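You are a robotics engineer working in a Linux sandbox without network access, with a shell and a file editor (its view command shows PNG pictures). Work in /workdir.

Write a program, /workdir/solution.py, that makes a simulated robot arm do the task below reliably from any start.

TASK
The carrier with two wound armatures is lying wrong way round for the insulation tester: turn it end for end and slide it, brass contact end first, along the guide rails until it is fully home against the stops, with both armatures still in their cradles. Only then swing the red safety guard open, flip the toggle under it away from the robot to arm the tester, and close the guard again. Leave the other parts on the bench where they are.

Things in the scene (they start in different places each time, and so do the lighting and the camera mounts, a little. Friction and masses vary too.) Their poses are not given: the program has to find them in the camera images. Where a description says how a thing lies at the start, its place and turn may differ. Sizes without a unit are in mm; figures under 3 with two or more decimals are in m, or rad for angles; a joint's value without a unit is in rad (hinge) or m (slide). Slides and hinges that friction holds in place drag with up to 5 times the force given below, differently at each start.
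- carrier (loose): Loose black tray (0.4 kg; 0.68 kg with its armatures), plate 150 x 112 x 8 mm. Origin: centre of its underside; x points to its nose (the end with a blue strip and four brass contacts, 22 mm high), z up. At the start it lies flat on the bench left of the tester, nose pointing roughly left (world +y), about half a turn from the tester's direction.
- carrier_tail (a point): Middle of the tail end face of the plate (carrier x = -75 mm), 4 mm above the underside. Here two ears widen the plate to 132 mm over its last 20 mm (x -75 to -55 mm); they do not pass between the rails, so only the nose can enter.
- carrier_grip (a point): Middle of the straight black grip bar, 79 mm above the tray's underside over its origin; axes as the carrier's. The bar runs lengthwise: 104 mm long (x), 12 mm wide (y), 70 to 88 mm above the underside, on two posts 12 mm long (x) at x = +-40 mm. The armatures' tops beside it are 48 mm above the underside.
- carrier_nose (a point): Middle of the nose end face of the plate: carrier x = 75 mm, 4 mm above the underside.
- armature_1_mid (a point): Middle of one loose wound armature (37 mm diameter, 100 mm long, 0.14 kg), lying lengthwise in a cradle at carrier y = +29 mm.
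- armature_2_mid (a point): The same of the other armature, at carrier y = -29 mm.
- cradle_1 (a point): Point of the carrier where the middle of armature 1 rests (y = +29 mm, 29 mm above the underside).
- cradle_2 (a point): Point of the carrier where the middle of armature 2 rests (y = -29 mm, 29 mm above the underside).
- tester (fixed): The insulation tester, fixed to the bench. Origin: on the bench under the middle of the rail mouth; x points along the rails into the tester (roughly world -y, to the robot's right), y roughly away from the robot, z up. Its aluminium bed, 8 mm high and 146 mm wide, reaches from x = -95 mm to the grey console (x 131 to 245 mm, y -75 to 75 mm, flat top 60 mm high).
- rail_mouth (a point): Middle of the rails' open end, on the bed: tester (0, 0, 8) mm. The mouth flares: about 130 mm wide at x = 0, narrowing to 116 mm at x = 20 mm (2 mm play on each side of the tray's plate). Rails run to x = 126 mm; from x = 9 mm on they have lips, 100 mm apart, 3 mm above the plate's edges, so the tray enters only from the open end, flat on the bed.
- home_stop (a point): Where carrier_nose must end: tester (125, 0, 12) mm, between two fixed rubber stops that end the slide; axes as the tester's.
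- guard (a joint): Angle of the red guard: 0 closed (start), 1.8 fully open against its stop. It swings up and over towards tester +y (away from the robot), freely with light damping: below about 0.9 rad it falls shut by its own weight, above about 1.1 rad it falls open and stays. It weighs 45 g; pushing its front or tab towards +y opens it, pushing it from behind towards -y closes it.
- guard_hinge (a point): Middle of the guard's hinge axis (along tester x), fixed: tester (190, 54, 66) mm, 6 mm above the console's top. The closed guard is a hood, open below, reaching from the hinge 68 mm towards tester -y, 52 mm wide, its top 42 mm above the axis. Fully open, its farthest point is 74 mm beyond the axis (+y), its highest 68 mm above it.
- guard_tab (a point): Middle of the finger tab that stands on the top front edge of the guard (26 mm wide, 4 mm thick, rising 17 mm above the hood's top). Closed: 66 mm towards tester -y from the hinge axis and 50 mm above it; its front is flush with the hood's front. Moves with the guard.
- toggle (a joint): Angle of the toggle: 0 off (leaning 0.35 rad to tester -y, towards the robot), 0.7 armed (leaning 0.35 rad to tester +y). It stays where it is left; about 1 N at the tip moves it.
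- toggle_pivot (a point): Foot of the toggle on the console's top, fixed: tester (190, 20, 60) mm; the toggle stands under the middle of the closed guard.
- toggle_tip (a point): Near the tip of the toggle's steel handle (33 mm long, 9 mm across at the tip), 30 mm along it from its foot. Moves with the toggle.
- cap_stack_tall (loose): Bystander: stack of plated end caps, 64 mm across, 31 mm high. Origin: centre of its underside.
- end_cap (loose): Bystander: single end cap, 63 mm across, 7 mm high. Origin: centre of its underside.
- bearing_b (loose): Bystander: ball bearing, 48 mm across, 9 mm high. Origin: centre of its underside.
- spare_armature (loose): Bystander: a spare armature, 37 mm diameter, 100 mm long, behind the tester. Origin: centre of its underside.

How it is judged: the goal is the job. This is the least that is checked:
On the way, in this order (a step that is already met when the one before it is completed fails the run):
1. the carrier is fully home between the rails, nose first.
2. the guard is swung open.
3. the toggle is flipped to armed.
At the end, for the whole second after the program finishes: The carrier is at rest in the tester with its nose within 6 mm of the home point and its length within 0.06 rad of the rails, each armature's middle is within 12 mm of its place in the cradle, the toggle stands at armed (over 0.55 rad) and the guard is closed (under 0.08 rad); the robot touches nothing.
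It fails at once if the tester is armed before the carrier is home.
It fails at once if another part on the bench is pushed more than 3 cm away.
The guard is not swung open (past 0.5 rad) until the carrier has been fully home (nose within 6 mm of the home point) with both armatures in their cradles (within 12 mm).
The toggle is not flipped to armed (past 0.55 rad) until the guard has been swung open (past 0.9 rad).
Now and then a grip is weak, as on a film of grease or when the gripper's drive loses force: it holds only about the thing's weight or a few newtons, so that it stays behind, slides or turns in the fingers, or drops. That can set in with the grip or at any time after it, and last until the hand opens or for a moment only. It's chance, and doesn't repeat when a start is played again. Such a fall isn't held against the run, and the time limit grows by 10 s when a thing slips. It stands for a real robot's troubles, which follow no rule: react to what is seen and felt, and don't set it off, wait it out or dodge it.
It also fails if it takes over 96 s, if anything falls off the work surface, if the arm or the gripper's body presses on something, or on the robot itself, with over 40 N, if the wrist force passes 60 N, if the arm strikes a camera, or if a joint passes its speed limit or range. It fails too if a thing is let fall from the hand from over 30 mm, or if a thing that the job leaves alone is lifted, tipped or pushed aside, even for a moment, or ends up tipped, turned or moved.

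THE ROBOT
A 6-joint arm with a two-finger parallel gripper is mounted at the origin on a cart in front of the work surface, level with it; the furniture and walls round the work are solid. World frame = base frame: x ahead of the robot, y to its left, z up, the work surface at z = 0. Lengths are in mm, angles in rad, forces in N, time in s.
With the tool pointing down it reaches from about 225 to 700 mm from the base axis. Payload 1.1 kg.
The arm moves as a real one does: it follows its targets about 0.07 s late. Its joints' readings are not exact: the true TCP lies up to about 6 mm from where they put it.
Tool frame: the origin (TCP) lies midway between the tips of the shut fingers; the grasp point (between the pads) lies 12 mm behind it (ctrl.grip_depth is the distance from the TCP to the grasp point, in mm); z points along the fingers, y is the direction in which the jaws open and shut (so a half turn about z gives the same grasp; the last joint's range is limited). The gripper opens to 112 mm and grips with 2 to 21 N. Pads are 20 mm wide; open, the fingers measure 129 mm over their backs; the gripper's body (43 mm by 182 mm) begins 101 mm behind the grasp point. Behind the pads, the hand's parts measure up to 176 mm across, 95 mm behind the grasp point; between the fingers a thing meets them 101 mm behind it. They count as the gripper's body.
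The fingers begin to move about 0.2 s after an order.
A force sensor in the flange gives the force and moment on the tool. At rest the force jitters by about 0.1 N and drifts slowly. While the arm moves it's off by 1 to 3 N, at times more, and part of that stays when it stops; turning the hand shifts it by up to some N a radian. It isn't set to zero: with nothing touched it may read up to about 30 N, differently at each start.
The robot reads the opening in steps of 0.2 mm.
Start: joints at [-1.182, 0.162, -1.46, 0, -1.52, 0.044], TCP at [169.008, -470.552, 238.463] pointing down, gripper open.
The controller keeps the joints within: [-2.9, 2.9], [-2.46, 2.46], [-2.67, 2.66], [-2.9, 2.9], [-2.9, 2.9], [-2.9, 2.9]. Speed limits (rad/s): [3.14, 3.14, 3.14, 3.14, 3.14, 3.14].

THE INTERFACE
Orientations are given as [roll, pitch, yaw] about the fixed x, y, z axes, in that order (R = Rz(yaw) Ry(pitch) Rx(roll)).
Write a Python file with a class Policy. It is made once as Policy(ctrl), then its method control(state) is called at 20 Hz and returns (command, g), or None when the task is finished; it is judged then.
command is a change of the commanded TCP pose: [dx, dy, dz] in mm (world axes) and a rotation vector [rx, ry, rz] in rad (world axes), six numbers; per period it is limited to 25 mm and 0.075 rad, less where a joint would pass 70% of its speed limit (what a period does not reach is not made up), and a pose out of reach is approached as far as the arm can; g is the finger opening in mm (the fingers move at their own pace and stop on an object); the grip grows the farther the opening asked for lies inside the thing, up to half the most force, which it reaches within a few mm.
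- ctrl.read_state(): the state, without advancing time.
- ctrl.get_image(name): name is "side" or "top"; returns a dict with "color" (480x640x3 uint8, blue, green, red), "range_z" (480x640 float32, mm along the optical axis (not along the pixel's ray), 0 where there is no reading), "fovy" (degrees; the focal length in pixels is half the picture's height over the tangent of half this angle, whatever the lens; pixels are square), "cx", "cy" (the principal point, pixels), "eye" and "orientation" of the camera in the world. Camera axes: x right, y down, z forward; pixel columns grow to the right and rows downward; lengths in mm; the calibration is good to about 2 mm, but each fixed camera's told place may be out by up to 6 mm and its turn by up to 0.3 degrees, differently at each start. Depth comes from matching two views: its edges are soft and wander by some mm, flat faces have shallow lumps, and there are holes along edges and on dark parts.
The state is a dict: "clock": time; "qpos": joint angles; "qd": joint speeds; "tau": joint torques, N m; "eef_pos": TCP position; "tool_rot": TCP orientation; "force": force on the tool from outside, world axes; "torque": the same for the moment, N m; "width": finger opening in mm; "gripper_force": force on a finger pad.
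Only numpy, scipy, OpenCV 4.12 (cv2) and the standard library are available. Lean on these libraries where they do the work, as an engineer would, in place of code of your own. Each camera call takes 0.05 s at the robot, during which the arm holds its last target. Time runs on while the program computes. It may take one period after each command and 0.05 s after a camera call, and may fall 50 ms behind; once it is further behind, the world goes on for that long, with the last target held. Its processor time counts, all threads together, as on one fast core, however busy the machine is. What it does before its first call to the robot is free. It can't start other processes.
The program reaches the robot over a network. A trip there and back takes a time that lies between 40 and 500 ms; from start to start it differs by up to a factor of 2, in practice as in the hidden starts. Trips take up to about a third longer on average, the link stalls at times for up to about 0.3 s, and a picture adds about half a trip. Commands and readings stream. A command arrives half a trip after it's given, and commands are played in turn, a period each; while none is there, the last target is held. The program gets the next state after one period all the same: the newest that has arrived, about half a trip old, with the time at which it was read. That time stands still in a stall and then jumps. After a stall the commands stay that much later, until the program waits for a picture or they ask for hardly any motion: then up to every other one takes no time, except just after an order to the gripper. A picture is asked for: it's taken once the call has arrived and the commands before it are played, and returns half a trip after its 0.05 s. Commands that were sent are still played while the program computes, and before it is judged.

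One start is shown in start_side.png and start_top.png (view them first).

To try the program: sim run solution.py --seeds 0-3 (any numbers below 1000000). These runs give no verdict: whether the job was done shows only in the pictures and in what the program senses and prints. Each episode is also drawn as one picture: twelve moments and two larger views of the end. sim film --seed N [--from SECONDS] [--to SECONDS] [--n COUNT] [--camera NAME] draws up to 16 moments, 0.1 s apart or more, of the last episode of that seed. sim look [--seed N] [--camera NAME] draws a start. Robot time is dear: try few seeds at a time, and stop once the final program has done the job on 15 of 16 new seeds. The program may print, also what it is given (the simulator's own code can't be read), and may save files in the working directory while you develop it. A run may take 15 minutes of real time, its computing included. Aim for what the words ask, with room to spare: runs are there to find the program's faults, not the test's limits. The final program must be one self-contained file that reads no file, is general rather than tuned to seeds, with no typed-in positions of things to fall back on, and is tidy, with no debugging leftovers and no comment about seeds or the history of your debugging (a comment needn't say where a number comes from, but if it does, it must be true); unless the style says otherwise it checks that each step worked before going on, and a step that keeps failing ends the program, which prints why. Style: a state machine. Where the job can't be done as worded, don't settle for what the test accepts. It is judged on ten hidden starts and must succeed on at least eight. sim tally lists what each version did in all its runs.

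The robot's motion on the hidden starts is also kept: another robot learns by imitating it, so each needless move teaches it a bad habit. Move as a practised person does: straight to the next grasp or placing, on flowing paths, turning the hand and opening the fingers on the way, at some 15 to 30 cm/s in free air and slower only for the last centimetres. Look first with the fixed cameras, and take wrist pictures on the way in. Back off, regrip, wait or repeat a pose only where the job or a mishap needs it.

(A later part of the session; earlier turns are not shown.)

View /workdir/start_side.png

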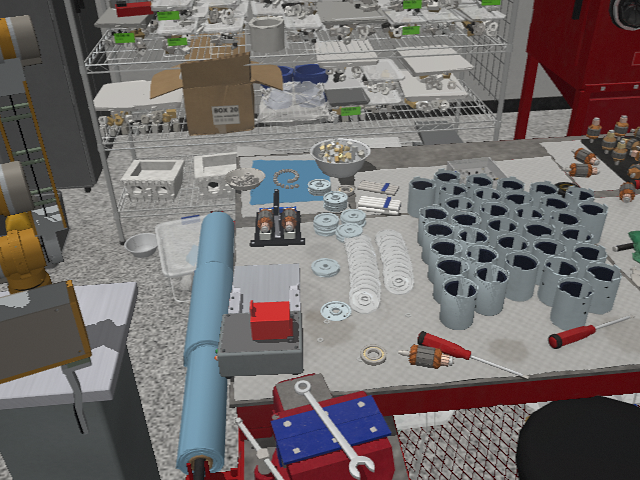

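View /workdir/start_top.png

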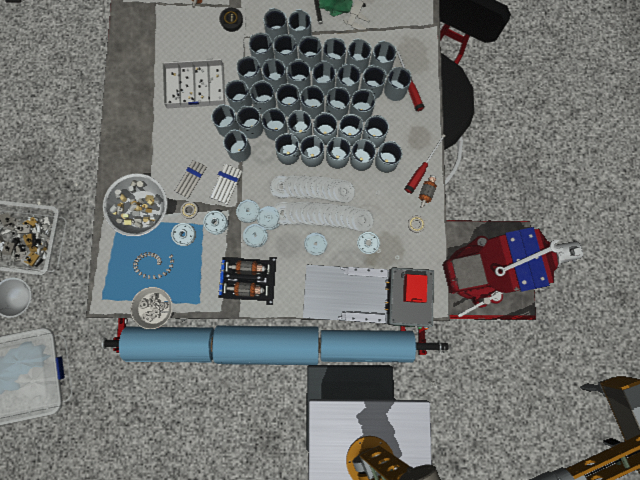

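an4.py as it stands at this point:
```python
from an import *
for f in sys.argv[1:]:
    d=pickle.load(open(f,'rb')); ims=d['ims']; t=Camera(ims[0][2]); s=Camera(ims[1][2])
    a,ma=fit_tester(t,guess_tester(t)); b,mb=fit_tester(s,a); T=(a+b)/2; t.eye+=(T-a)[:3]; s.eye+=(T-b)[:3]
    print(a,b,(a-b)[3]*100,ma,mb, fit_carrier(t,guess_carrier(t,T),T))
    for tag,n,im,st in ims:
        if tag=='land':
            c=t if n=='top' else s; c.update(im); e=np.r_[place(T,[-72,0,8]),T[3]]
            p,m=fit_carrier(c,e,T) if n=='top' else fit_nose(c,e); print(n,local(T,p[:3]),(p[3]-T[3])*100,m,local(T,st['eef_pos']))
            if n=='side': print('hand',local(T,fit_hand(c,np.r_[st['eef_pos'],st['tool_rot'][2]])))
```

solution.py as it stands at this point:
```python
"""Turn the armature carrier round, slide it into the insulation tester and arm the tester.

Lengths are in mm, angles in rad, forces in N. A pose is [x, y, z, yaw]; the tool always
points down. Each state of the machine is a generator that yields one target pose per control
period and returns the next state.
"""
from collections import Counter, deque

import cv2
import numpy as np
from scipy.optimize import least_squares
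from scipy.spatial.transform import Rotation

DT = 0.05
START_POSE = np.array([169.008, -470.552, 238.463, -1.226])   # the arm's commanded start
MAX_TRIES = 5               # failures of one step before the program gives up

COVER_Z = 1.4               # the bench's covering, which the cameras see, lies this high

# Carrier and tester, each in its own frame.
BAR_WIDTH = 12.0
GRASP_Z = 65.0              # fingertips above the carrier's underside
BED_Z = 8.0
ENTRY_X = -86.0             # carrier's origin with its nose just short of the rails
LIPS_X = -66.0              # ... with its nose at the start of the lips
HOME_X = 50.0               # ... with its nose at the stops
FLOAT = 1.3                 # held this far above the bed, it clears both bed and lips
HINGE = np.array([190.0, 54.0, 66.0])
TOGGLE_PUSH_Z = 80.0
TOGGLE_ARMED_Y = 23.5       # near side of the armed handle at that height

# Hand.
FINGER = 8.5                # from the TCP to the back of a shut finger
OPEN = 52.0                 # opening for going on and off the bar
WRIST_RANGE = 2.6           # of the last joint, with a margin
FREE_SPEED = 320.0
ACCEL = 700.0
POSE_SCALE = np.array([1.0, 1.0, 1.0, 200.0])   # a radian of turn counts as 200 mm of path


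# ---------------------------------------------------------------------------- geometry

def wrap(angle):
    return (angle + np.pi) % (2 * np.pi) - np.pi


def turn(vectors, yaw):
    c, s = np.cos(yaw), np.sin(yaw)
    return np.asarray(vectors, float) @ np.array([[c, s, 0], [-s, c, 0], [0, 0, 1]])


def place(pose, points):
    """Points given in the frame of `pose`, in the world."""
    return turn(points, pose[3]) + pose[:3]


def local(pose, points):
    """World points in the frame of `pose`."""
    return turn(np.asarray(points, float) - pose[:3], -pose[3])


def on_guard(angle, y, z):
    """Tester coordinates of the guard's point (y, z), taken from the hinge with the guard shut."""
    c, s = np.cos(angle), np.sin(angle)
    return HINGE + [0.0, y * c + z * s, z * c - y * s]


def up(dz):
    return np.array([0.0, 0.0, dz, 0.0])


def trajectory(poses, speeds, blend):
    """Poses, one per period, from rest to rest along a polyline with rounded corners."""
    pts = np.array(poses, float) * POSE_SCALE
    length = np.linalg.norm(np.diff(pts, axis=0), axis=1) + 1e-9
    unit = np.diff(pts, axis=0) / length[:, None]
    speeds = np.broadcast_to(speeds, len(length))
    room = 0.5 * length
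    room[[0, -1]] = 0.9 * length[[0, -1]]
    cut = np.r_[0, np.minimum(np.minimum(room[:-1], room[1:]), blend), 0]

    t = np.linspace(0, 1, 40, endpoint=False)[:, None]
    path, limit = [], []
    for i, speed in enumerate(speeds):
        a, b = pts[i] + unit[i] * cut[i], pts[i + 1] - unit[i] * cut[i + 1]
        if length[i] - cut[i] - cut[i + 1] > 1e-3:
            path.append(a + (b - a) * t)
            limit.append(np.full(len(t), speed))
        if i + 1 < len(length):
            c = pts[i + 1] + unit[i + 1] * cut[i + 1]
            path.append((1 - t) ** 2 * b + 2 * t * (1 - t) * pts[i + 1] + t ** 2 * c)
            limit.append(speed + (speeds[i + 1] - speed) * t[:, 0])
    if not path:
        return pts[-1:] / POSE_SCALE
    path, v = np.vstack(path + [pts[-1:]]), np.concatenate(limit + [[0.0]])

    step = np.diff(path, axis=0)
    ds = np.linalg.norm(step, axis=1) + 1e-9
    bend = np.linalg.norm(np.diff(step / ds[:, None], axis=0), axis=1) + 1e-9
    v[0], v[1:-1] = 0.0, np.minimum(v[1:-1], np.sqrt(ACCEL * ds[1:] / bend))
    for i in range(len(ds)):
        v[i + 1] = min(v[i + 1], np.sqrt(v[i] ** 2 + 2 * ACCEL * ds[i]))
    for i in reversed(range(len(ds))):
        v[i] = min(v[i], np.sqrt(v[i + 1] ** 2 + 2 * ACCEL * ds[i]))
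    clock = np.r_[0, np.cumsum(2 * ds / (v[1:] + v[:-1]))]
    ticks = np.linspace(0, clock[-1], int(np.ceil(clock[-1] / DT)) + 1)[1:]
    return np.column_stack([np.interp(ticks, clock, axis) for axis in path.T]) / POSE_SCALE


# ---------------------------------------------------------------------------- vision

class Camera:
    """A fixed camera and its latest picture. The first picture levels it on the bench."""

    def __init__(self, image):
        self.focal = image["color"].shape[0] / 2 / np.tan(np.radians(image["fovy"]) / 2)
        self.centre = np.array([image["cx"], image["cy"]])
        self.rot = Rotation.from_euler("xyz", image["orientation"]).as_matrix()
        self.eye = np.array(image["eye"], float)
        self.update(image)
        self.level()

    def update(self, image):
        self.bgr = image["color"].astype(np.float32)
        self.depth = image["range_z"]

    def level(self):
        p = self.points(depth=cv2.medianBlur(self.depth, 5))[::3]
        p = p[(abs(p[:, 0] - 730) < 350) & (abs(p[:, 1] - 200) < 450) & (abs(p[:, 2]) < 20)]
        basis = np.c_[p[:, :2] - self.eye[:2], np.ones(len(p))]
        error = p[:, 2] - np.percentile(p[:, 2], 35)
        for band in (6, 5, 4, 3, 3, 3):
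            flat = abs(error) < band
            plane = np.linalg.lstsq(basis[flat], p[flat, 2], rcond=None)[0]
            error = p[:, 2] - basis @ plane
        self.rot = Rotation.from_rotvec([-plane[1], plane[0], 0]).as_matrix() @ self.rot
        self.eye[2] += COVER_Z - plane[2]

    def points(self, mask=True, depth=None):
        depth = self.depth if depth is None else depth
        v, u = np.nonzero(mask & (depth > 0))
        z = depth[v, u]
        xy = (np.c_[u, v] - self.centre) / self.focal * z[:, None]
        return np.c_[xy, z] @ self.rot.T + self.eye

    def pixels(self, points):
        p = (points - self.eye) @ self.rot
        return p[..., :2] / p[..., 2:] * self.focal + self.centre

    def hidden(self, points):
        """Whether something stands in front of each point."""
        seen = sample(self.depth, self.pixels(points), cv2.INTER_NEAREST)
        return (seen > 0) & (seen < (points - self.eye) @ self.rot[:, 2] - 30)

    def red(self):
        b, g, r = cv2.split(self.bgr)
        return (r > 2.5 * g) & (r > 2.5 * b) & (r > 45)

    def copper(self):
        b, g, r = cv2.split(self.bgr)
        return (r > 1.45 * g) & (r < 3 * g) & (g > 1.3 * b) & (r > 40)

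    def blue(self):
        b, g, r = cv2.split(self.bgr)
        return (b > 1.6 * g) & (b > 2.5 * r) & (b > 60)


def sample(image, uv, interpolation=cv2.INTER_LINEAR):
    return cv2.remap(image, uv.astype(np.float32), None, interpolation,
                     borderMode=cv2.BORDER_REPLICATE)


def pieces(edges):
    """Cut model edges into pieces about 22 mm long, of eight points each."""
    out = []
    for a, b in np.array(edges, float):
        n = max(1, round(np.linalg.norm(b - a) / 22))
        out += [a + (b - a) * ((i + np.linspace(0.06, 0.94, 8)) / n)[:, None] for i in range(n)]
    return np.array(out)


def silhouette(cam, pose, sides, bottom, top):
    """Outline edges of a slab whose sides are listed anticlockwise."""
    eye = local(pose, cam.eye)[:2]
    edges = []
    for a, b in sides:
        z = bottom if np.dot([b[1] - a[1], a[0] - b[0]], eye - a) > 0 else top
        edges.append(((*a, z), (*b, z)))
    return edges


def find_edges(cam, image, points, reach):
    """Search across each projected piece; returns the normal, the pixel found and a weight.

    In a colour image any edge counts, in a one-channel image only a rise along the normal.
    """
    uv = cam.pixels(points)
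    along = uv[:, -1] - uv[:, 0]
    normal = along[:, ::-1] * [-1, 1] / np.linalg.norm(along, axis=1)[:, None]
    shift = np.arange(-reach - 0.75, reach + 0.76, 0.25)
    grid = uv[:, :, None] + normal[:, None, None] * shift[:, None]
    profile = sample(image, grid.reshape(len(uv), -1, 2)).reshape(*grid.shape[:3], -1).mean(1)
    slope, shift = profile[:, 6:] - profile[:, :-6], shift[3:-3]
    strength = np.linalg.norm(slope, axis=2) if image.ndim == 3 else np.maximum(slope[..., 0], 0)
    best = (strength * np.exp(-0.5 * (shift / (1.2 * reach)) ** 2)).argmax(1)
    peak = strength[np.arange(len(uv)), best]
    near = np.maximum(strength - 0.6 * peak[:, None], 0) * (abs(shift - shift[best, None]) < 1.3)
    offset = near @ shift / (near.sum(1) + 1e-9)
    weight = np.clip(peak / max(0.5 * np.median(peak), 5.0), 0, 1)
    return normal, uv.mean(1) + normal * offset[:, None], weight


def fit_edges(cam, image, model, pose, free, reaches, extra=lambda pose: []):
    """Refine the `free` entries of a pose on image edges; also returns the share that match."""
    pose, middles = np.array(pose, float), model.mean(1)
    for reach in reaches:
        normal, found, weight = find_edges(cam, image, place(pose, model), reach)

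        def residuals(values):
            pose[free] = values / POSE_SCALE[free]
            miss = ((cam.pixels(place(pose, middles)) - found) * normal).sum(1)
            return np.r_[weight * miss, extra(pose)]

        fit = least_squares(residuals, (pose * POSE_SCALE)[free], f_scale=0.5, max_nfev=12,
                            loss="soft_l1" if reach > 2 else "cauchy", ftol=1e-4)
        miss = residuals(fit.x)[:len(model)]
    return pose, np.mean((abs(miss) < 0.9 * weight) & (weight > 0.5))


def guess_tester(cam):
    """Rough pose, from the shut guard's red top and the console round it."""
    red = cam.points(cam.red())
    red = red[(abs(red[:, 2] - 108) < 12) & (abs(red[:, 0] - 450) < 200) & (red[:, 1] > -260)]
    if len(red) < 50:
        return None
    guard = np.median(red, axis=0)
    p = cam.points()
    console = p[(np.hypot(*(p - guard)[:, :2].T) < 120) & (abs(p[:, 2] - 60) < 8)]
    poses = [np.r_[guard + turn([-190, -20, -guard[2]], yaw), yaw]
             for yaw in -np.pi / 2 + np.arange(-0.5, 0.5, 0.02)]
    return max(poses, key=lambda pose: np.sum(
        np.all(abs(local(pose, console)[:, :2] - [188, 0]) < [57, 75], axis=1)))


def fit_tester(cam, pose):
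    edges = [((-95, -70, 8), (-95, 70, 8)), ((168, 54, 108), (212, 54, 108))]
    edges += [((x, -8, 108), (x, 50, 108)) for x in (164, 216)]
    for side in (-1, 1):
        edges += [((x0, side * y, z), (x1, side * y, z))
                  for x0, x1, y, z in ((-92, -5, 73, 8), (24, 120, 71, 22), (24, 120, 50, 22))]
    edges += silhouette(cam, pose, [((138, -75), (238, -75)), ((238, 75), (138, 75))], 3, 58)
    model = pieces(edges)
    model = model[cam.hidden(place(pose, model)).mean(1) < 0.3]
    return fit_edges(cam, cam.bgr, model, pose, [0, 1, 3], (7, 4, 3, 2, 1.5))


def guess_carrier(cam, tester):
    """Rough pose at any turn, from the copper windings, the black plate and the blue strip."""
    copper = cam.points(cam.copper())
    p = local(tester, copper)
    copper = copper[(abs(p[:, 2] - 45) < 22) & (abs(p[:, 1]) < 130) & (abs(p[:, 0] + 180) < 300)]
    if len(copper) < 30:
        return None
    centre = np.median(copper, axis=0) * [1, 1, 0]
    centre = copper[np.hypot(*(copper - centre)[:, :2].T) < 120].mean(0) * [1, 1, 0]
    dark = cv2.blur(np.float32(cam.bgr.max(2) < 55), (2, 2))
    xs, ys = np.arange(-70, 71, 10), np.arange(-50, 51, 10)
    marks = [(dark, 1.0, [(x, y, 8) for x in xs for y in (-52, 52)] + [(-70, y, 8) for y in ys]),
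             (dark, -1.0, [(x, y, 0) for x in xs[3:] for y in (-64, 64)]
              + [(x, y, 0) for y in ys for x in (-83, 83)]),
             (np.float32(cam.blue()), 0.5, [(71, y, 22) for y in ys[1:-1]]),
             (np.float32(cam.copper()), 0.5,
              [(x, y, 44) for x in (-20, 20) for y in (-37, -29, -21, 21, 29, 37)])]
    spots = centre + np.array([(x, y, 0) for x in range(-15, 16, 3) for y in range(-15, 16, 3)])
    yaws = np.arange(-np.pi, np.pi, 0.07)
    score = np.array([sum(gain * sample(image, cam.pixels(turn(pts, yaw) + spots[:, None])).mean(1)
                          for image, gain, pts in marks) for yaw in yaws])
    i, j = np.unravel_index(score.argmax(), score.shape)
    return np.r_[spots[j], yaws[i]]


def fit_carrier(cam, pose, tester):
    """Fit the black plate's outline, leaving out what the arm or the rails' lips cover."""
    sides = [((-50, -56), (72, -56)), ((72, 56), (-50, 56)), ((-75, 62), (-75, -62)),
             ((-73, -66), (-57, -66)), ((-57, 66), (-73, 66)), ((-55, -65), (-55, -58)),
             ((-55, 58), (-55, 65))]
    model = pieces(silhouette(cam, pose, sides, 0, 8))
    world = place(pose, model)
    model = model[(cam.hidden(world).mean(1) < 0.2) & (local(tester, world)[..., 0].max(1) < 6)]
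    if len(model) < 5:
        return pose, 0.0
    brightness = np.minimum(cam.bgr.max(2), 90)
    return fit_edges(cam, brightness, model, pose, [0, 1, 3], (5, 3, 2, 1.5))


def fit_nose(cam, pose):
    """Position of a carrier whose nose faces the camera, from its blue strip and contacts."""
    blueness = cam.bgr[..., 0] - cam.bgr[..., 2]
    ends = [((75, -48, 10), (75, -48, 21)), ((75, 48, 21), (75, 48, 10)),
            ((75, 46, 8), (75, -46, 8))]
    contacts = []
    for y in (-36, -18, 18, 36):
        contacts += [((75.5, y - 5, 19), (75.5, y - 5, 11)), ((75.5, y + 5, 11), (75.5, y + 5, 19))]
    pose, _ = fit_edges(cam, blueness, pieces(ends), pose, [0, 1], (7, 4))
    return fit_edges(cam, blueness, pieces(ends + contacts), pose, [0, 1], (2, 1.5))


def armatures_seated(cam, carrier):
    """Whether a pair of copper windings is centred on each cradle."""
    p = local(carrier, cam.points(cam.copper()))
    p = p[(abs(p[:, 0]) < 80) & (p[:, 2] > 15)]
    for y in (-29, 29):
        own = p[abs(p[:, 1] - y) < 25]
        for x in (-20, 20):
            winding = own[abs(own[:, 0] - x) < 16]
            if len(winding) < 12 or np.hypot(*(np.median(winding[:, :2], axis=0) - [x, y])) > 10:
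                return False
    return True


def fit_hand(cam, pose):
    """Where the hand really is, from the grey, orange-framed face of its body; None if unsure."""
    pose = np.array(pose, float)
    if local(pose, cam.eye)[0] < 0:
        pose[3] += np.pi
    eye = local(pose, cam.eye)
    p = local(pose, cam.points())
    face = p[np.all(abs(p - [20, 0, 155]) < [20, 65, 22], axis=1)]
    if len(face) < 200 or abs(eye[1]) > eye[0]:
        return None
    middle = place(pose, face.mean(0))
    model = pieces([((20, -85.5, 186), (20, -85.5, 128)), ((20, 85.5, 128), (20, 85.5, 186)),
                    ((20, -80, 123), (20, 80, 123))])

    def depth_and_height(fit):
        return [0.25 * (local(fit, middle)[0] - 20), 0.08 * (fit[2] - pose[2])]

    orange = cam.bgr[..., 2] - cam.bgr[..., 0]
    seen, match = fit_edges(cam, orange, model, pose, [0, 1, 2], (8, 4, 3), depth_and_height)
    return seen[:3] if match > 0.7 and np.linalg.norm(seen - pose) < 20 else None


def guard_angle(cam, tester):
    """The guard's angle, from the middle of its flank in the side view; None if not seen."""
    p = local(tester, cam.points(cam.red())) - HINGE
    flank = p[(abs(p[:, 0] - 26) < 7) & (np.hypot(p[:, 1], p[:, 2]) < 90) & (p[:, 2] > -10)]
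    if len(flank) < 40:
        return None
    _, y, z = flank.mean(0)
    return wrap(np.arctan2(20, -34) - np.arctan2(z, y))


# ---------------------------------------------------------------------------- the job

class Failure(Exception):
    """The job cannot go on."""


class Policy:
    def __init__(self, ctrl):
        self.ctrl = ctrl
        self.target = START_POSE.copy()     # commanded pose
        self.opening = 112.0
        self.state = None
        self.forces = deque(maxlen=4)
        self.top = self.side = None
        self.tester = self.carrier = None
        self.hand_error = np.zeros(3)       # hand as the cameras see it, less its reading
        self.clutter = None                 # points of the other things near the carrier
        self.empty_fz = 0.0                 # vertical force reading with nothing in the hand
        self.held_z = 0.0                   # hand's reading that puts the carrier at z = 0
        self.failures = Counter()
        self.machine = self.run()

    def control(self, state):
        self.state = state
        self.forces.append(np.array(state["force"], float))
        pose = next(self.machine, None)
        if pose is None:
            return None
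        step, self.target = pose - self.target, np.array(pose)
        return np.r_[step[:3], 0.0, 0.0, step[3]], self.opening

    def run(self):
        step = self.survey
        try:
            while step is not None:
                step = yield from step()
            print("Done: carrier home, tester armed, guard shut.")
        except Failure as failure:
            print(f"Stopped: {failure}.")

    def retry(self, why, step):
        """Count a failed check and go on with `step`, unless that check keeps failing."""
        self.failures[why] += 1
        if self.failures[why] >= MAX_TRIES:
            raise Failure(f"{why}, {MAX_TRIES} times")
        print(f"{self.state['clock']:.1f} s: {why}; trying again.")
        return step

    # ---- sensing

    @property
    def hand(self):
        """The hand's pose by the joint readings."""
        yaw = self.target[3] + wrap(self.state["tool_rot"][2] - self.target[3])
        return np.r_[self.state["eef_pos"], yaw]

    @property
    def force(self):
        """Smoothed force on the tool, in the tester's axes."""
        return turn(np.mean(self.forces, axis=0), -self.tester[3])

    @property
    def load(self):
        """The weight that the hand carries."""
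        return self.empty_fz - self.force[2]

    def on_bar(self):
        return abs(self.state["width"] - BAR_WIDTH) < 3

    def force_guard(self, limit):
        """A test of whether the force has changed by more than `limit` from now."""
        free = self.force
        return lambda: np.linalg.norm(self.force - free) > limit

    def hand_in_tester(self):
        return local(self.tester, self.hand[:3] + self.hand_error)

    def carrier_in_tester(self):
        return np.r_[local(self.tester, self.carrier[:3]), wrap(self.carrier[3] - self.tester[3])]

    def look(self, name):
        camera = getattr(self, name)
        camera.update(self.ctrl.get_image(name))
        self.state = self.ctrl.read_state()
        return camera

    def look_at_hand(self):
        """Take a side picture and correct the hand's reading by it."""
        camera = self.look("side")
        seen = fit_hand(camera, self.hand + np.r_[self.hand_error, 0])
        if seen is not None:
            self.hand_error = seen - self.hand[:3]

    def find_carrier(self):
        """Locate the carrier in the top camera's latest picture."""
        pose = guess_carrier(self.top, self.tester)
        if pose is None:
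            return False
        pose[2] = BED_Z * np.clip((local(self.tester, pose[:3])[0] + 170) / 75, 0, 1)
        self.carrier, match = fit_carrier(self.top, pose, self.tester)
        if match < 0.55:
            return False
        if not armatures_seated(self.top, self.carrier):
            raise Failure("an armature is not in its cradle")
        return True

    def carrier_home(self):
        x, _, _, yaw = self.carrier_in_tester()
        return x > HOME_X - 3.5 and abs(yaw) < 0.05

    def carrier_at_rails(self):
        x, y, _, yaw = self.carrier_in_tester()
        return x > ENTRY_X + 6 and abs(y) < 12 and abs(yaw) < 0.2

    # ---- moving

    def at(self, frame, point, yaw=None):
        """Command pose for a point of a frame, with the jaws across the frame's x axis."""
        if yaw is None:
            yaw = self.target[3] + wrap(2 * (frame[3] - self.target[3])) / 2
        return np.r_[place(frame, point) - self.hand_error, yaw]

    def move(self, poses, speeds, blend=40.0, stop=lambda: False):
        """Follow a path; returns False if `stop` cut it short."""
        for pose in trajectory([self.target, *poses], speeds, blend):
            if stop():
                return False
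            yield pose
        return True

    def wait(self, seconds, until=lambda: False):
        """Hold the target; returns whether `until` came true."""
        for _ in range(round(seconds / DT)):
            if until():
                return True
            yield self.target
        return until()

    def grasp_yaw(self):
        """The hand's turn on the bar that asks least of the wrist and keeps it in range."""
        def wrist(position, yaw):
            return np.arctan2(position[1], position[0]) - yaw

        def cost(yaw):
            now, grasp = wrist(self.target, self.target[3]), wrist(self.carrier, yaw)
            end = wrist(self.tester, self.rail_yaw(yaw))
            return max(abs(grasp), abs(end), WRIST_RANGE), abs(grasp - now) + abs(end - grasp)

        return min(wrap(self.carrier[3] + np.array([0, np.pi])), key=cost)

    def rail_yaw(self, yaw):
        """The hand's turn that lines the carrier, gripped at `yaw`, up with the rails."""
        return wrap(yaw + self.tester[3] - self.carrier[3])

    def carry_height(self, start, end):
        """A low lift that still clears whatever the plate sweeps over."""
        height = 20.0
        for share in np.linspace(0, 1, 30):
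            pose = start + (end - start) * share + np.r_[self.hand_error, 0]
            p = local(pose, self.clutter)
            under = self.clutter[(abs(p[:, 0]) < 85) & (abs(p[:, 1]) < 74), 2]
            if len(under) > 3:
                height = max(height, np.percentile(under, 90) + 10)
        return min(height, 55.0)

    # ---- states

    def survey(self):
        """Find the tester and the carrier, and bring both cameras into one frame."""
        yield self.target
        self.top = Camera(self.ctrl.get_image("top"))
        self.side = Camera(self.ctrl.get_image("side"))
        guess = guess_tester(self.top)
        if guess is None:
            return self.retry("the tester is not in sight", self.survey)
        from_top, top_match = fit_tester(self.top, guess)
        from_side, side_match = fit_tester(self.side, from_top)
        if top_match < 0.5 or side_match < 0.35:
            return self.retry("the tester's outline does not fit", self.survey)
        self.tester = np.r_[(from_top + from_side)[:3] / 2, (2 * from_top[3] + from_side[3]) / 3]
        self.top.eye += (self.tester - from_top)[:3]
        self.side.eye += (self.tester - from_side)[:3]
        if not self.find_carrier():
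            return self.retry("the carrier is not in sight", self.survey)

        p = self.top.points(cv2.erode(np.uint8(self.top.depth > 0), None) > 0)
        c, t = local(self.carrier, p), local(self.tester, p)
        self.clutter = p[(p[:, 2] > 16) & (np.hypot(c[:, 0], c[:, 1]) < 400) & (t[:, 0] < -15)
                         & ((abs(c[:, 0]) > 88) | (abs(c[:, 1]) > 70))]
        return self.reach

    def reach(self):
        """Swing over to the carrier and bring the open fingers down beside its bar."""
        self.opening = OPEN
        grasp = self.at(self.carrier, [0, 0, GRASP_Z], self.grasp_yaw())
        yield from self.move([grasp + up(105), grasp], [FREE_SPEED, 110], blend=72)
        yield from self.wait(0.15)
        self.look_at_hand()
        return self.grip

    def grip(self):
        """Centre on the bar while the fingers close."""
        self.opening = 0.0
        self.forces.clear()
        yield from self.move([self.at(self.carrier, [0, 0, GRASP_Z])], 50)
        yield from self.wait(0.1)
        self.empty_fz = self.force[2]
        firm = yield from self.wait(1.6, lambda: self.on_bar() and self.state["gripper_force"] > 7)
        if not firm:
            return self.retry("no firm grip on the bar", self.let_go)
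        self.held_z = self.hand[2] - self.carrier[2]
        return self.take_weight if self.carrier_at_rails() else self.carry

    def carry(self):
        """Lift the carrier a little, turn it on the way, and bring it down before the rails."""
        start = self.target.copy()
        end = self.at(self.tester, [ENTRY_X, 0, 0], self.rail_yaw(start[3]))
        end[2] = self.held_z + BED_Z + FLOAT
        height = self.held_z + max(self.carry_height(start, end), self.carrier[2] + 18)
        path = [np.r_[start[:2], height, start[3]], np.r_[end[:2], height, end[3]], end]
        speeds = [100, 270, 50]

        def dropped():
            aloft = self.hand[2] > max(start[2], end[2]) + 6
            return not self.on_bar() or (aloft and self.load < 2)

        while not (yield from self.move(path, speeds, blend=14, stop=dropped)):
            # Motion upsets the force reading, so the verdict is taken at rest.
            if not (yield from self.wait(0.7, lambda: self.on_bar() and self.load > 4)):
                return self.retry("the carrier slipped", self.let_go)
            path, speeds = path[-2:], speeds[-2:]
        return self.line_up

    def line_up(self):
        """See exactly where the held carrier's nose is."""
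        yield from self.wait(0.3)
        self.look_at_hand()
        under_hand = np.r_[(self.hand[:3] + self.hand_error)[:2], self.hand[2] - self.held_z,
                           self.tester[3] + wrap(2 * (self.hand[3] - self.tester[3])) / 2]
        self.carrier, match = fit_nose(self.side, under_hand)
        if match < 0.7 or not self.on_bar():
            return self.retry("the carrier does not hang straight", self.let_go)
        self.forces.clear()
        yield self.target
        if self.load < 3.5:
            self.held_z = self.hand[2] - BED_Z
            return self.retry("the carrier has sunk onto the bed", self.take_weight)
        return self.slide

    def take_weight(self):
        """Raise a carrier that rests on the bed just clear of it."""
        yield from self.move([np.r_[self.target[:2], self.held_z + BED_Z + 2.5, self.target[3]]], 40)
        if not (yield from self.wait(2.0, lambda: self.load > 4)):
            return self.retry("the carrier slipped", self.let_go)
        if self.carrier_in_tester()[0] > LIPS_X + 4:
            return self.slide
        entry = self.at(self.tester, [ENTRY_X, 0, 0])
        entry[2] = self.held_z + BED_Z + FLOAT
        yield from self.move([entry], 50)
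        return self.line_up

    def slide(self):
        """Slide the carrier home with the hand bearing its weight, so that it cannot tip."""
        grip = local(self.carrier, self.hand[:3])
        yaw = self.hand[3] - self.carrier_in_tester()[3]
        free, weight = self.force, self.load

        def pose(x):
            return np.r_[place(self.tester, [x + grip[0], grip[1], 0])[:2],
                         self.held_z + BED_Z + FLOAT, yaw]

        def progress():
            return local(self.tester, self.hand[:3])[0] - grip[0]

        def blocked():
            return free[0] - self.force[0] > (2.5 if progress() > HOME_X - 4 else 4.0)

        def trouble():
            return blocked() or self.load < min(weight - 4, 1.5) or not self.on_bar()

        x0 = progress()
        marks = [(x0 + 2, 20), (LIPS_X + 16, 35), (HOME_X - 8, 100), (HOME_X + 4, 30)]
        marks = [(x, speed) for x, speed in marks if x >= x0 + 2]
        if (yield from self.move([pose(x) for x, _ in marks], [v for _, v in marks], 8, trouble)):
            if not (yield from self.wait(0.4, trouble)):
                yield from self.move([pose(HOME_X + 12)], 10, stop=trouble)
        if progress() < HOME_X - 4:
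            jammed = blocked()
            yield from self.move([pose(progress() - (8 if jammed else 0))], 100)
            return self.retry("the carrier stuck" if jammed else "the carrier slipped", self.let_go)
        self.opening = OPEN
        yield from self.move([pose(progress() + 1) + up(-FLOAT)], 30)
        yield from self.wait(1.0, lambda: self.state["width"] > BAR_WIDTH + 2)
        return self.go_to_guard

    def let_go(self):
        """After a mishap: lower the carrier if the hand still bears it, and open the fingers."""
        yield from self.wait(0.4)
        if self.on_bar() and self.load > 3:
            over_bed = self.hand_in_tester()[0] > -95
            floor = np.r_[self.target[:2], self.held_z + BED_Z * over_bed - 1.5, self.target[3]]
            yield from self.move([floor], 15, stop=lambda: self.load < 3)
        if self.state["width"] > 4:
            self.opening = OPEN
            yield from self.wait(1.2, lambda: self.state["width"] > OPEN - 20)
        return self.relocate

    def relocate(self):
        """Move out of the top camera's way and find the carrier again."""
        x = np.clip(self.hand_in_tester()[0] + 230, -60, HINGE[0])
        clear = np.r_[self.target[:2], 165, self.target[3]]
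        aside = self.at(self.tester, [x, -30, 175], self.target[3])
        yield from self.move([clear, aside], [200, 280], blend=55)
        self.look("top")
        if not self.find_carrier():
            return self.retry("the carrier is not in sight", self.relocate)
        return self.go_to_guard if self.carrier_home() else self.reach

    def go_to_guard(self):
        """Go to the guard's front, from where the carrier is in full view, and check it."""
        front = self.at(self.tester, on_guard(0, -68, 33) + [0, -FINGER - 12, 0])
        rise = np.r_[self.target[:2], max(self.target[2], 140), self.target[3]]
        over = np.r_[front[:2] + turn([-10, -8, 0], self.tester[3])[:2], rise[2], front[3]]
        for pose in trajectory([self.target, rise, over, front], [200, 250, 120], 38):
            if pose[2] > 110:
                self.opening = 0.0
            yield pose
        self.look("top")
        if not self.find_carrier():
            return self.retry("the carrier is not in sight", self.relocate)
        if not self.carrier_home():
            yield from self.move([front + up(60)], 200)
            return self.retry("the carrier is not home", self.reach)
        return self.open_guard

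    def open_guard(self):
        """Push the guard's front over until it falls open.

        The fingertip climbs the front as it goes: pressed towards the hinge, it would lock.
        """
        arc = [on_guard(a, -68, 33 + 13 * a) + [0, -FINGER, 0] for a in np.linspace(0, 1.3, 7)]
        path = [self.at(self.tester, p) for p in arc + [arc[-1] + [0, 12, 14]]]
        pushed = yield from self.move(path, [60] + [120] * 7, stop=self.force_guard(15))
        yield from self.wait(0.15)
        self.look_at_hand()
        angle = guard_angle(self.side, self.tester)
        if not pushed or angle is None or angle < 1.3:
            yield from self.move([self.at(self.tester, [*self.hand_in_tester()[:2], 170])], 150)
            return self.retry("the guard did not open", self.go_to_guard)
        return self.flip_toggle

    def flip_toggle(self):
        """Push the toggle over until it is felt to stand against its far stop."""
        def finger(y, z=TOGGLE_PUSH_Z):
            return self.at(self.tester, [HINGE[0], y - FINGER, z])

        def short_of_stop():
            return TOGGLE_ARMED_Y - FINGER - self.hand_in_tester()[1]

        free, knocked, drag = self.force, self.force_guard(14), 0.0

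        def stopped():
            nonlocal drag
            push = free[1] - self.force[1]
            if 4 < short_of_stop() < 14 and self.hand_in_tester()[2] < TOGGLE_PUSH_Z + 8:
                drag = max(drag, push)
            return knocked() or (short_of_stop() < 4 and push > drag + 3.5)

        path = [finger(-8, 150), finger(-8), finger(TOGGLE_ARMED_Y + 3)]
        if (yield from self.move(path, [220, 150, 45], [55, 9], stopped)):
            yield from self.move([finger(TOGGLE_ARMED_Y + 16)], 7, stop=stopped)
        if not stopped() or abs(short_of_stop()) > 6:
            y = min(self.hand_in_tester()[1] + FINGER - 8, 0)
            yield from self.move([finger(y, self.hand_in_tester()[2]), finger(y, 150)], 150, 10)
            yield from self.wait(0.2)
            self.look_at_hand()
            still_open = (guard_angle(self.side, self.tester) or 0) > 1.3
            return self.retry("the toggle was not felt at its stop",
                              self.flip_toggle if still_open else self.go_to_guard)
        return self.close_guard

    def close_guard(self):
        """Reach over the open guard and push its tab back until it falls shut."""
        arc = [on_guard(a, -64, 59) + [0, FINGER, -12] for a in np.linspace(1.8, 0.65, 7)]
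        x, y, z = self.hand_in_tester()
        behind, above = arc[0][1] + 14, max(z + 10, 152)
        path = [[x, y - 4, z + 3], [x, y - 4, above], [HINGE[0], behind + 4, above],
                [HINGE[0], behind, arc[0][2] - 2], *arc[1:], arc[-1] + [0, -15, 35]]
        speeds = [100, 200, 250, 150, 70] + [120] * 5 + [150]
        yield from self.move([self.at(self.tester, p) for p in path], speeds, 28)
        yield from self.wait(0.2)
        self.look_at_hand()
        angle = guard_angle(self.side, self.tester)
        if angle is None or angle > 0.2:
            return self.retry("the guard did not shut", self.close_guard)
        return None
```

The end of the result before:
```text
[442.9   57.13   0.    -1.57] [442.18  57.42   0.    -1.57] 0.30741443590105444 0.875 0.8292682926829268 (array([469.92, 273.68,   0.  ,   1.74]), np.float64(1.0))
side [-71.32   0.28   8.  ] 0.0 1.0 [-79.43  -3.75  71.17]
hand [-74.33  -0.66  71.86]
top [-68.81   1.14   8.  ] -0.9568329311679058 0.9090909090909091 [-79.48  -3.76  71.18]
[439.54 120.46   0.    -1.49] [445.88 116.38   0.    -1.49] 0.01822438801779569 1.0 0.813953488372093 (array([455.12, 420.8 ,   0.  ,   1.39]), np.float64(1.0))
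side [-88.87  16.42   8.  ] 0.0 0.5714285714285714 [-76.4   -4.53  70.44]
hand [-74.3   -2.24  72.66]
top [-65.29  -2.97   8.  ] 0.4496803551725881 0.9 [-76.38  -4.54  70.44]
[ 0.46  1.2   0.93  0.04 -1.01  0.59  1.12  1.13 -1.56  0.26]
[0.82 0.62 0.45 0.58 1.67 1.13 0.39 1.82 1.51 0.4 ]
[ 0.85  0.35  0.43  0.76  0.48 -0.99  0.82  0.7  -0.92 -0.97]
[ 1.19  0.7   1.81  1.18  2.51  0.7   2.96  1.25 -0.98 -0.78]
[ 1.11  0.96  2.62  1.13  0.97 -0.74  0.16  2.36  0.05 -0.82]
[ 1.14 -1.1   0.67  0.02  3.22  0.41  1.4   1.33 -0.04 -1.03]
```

```bash
cd /workdir; cat > edl.py <<'E'
s=open('solution.py').read()
def rep(a,b):
    global s
    assert s.count(a)==1,(s.count(a),a); s=s.replace(a,b)
def between(a,b,new):
    global s
    i=s.index(a); j=s.index(b,i) if b else len(s); s=s[:i]+new+s[j:]
def save(): open('solution.py','w').write(s)
E
python3 - <<'E'
from edl import *
rep('COVER_Z = 1.4','COVER_Z = 1.0')
between('    ends = [((75, -48','def armatures_seated','''    contact_ys = (-36, -18, 18, 36)
    blue = [(75, y, z) for y in (-45, -27, -9, 0, 9, 27, 45) for z in (11, 20)]
    other = ([(75, y, 15) for y in (-52, 52, *contact_ys)]
             + [(75, y, 4) for y in (-45, -27, 0, 27, 45)])
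    shifts = np.array([(x, y, 0) for x in range(-20, 21, 2) for y in range(-14, 15, 2)])
    inside, outside = (sample(blueness, cam.pixels(place(pose, pts + shifts[:, None]))).mean(1)
                       for pts in (blue, other))
    pose = np.r_[place(pose, shifts[(inside - outside).argmax()]), pose[3]]

    edges = [((75, -48, 10), (75, -48, 21)), ((75, 48, 21), (75, 48, 10)),
             ((75, 46, 8), (75, -46, 8))]
    for y in contact_ys:
        edges += [((75, y - 5, 19), (75, y - 5, 11)), ((75, y + 5, 11), (75, y + 5, 19))]
    return fit_edges(cam, blueness, pieces(edges), pose, [0, 1], (2.5, 1.5))


''')
save()
E
python3 an4.py d/r_6515.pkl d/r_1821.pkl; cat solution.py dbg_tail.py > dbg.py; sim run dbg.py --seeds 1-3
```

```text
[442.87  57.22   0.    -1.57] [442.19  56.93   0.    -1.57] 0.3099846433143316 0.875 0.8292682926829268 (array([469.92, 273.38,   0.  ,   1.74]), np.float64(1.0))
side [-71.3    0.27   8.  ] 0.0 1.0 [-79.63  -3.76  71.17]
hand [-74.81  -0.69  71.47]
top [-68.71   1.14   8.  ] -0.94511302597029 0.9090909090909091 [-79.67  -3.77  71.18]
[439.52 120.51   0.    -1.49] [445.9  115.86   0.    -1.49] 0.03682826387096938 1.0 0.8372093023255814 (array([455.12, 420.46,   0.  ,   1.39]), np.float64(1.0))
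side [-69.79  -1.77   8.  ] 0.0 1.0 [-76.62  -4.52  70.44]
hand [-74.78  -2.22  72.27]
top [-65.2   -2.98   8.  ] 0.47953540105105663 0.9 [-76.61  -4.53  70.44]
seed 1: ran (39.8 s, 0.47 s of it while the program computed)
  peaks (forces smoothed over 0.04 s; joint_speed as a share of its limit): {'wrist_N': 10.65, 'joint_speed': 0.38}
  printed:
      0.0 survey
        fit_tester (array([439.52, 120.51,   0.  ,  -1.49]), np.float64(1.0))
        fit_tester (array([445.27, 116.34,   0.  ,  -1.49]), np.float64(0.813953488372093))
        fit_carrier (array([454.8 , 420.7 ,   0.  ,   1.39]), np.float64(1.0))
      0.0 reach [0. 0. 0.] C [-300.15   37.89    0.    287.63] H [ 562.25 -321.78  235.46] load 5.4
      5.7 grip [ 4.63 -0.97  1.96] C [-300.15   37.89    0.    287.63] H [-298.58   42.12   66.59] load 5.3
      6.4 carry [ 4.63 -0.97  1.96] C [-300.15   37.89    0.    287.63] H [-299.68   38.14   64.41] load 0.5
        lift 27.93847586366442
      9.5 line_up [ 4.63 -0.97  1.96] C [-300.15   37.89    0.    287.63] H [-88.63   1.51  91.59] load 7.8
        fit_nose (array([434.27, 204.63,   9.76,  -1.49]), np.float64(1.0))
     10.2 slide [ 2.19 -2.87  2.91] C [-86.59  -0.82   9.76  -0.03] H [-85.06  -1.75  75.07] load 6.9
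    12.4 s: the carrier slipped; trying again.
     12.4 let_go [ 2.19 -2.87  2.91] C [-86.59  -0.82   9.76  -0.03] H [23.72 -0.29 75.66] load -0.2
     13.5 relocate [ 2.19 -2.87  2.91] C [-86.59  -0.82   9.76  -0.03] H [-3.29 -1.94 74.45] load 0.2
        fit_carrier (array([439.58, 115.74,   8.  ,  -1.48]), np.float64(1.0))
     15.3 reach [ 2.19 -2.87  2.91] C [ 2.44 -3.03  8.    0.52] H [189.92 -30.98 175.58] load -0.7
     17.4 grip [ 1.54 -1.57  2.38] C [ 2.44 -3.03  8.    0.52] H [ 1.19 -3.45 72.41] load 0.2
     18.2 take_weight [ 1.54 -1.57  2.38] C [ 2.44 -3.03  8.    0.52] H [ 3.52 -2.36 72.48] load 0.3
     18.7 slide [ 1.54 -1.57  2.38] C [ 2.44 -3.03  8.    0.52] H [ 3.13 -2.89 73.21] load 4.4
    19.8 s: the carrier stuck; trying again.
     19.8 let_go [ 1.54 -1.57  2.38] C [ 2.44 -3.03  8.    0.52] H [28.68 -1.42 74.16] load 3.3
     20.9 relocate [ 1.54 -1.57  2.38] C [ 2.44 -3.03  8.    0.52] H [-1.11  2.56 74.88] load -0.1
        fit_carrier (array([441.56, 111.94,   8.  ,  -1.49]), np.float64(1.0))
     22.7 reach [ 1.54 -1.57  2.38] C [ 6.39 -1.38  8.   -0.07] H [189.63 -30.09 175.8 ] load -0.4
     24.9 grip [ 1.74 -1.48  2.31] C [ 6.39 -1.38  8.   -0.07] H [ 6.4  -1.06 72.84] load 0.2
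     25.7 take_weight [ 1.74 -1.48  2.31] C [ 6.39 -1.38  8.   -0.07] H [ 6.38 -0.41 72.66] load -0.0
     26.1 slide [ 1.74 -1.48  2.31] C [ 6.39 -1.38  8.   -0.07] H [ 6.52 -2.18 72.71] load 4.1
     28.1 go_to_guard [ 1.74 -1.48  2.31] C [ 6.39 -1.38  8.   -0.07] H [56.19  0.23 76.02] load 2.3
        fit_carrier (array([444.88,  67.29,   8.  ,  -1.48]), np.float64(1.0))
     29.9 open_guard [ 1.74 -1.48  2.31] C [51.16 -1.84  8.    0.8 ] H [190.56 -33.3   99.23] load -0.1
        guard_angle 1.73023469288073
     32.5 flip_toggle [ 0.82 -3.21  3.18] C [51.16 -1.84  8.    0.8 ] H [191.47  86.35 159.8 ] load 0.8
     34.7 close_guard [ 0.82 -3.21  3.18] C [51.16 -1.84  8.    0.8 ] H [190.41  15.59  79.8 ] load -4.8
        guard_angle 0.06795487763709485
    Done: carrier home, tester armed, guard shut.
    d/r_1821.pkl
seed 2: ran (24.65 s, 0.31 s of it while the program computed)
  peaks (forces smoothed over 0.04 s; joint_speed as a share of its limit): {'wrist_N': 10.79, 'joint_speed': 0.36}
  printed:
      0.0 survey
        fit_tester (array([440.33,  68.93,   0.  ,  -1.66]), np.float64(0.875))
        fit_tester (array([436.75,  72.85,   0.  ,  -1.65]), np.float64(0.8571428571428571))
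        fit_carrier (array([451.24, 370.85,   0.  ,   1.43]), np.float64(0.9090909090909091))
      0.0 reach [0. 0. 0.] C [-299.93  -13.46    0.    308.36] H [ 561.26 -221.29  235.46] load 17.9
      5.5 grip [ 2.91 -1.73  0.72] C [-299.93  -13.46    0.    308.36] H [-298.19  -10.51   65.21] load 18.1
      6.2 carry [ 2.91 -1.73  0.72] C [-299.93  -13.46    0.    308.36] H [-298.93  -15.19   64.06] load 0.1
        lift 38.872207805115636
      9.8 line_up [ 2.91 -1.73  0.72] C [-299.93  -13.46    0.    308.36] H [-86.54   0.94  83.69] load 6.9
        fit_nose (array([446.8 , 154.37,   9.3 ,  -1.66]), np.float64(1.0))
     10.4 slide [ 1.36 -4.85  2.36] C [-83.88   0.96   9.3   -0.02] H [-83.22  -0.46  75.  ] load 6.3
     13.2 go_to_guard [ 1.36 -4.85  2.36] C [-83.88   0.96   9.3   -0.02] H [52.72 -0.45 76.66] load 3.1
        fit_carrier (array([432.73,  19.37,   8.  ,  -1.65]), np.float64(1.0))
     15.0 open_guard [ 1.36 -4.85  2.36] C [51.83 -1.31  8.    0.58] H [190.83 -33.32  99.62] load -0.0
        guard_angle 1.7382467033990565
     17.4 flip_toggle [ 0.91 -3.94  2.1 ] C [51.83 -1.31  8.    0.58] H [189.02  87.17 158.91] load 1.4
     19.7 close_guard [ 0.91 -3.94  2.1 ] C [51.83 -1.31  8.    0.58] H [191.07  15.9   79.75] load -3.8
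        guard_angle 0.07075573927717871
    Done: carrier home, tester armed, guard shut.
    d/r_488.pkl
seed 3: ran (24.83 s, 0.33 s of it while the program computed)
  peaks (forces smoothed over 0.04 s; joint_speed as a share of its limit): {'wrist_N': 14.65, 'joint_speed': 0.37}
  printed:
      0.0 survey
        fit_tester (array([435.96,  66.14,   0.  ,  -1.55]), np.float64(0.8958333333333334))
        fit_tester (array([438.2 ,  68.88,   0.  ,  -1.56]), np.float64(0.875))
        fit_carrier (array([441.07, 364.63,   0.  ,   1.26]), np.float64(1.0))
      0.0 reach [0. 0. 0.] C [-296.97   10.27    0.    281.11] H [ 530.71 -279.13  235.46] load -0.7
      5.5 grip [ 5.77 -1.09  0.61] C [-296.97   10.27    0.    281.11] H [-295.49   15.72   65.32] load -0.2
      6.3 carry [ 5.77 -1.09  0.61] C [-296.97   10.27    0.    281.11] H [-298.22    9.43   64.62] load -0.1
        lift 29.91369379563546
      9.4 line_up [ 5.77 -1.09  0.61] C [-296.97   10.27    0.    281.11] H [-85.68   2.64  93.28] load 6.7
        fit_nose (array([435.06, 154.27,   9.57,  -1.55]), np.float64(1.0))
     10.1 slide [ 3.02 -3.76  1.8 ] C [-86.79  -0.19   9.57  -0.08] H [-83.89  -1.29  75.34] load 7.0
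     13.2 go_to_guard [ 3.02 -3.76  1.8 ] C [-86.79  -0.19   9.57  -0.08] H [54.36  0.44 76.91] load 3.1
        fit_carrier (array([438.17,  16.72,   8.  ,  -1.55]), np.float64(1.0))
     14.9 open_guard [ 3.02 -3.76  1.8 ] C [50.8   0.02  8.   -0.13] H [190.69 -33.64  99.44] load -0.4
        guard_angle 1.705025940830586
     17.5 flip_toggle [ 1.45 -3.02  1.43] C [50.8   0.02  8.   -0.13] H [187.38  86.26 158.6 ] load 0.5
     19.7 close_guard [ 1.45 -3.02  1.43] C [50.8   0.02  8.   -0.13] H [190.57  13.21  79.7 ] load -6.5
        guard_angle 0.023071922105943443
    Done: carrier home, tester armed, guard shut.
    d/r_5885.pkl
seed 1 drawn, picture: /workdir/pics/film_13_1.png
seed 2 drawn, picture: /workdir/pics/film_13_2.png
seed 3 drawn, picture: /workdir/pics/film_13_3.png
3 run
```

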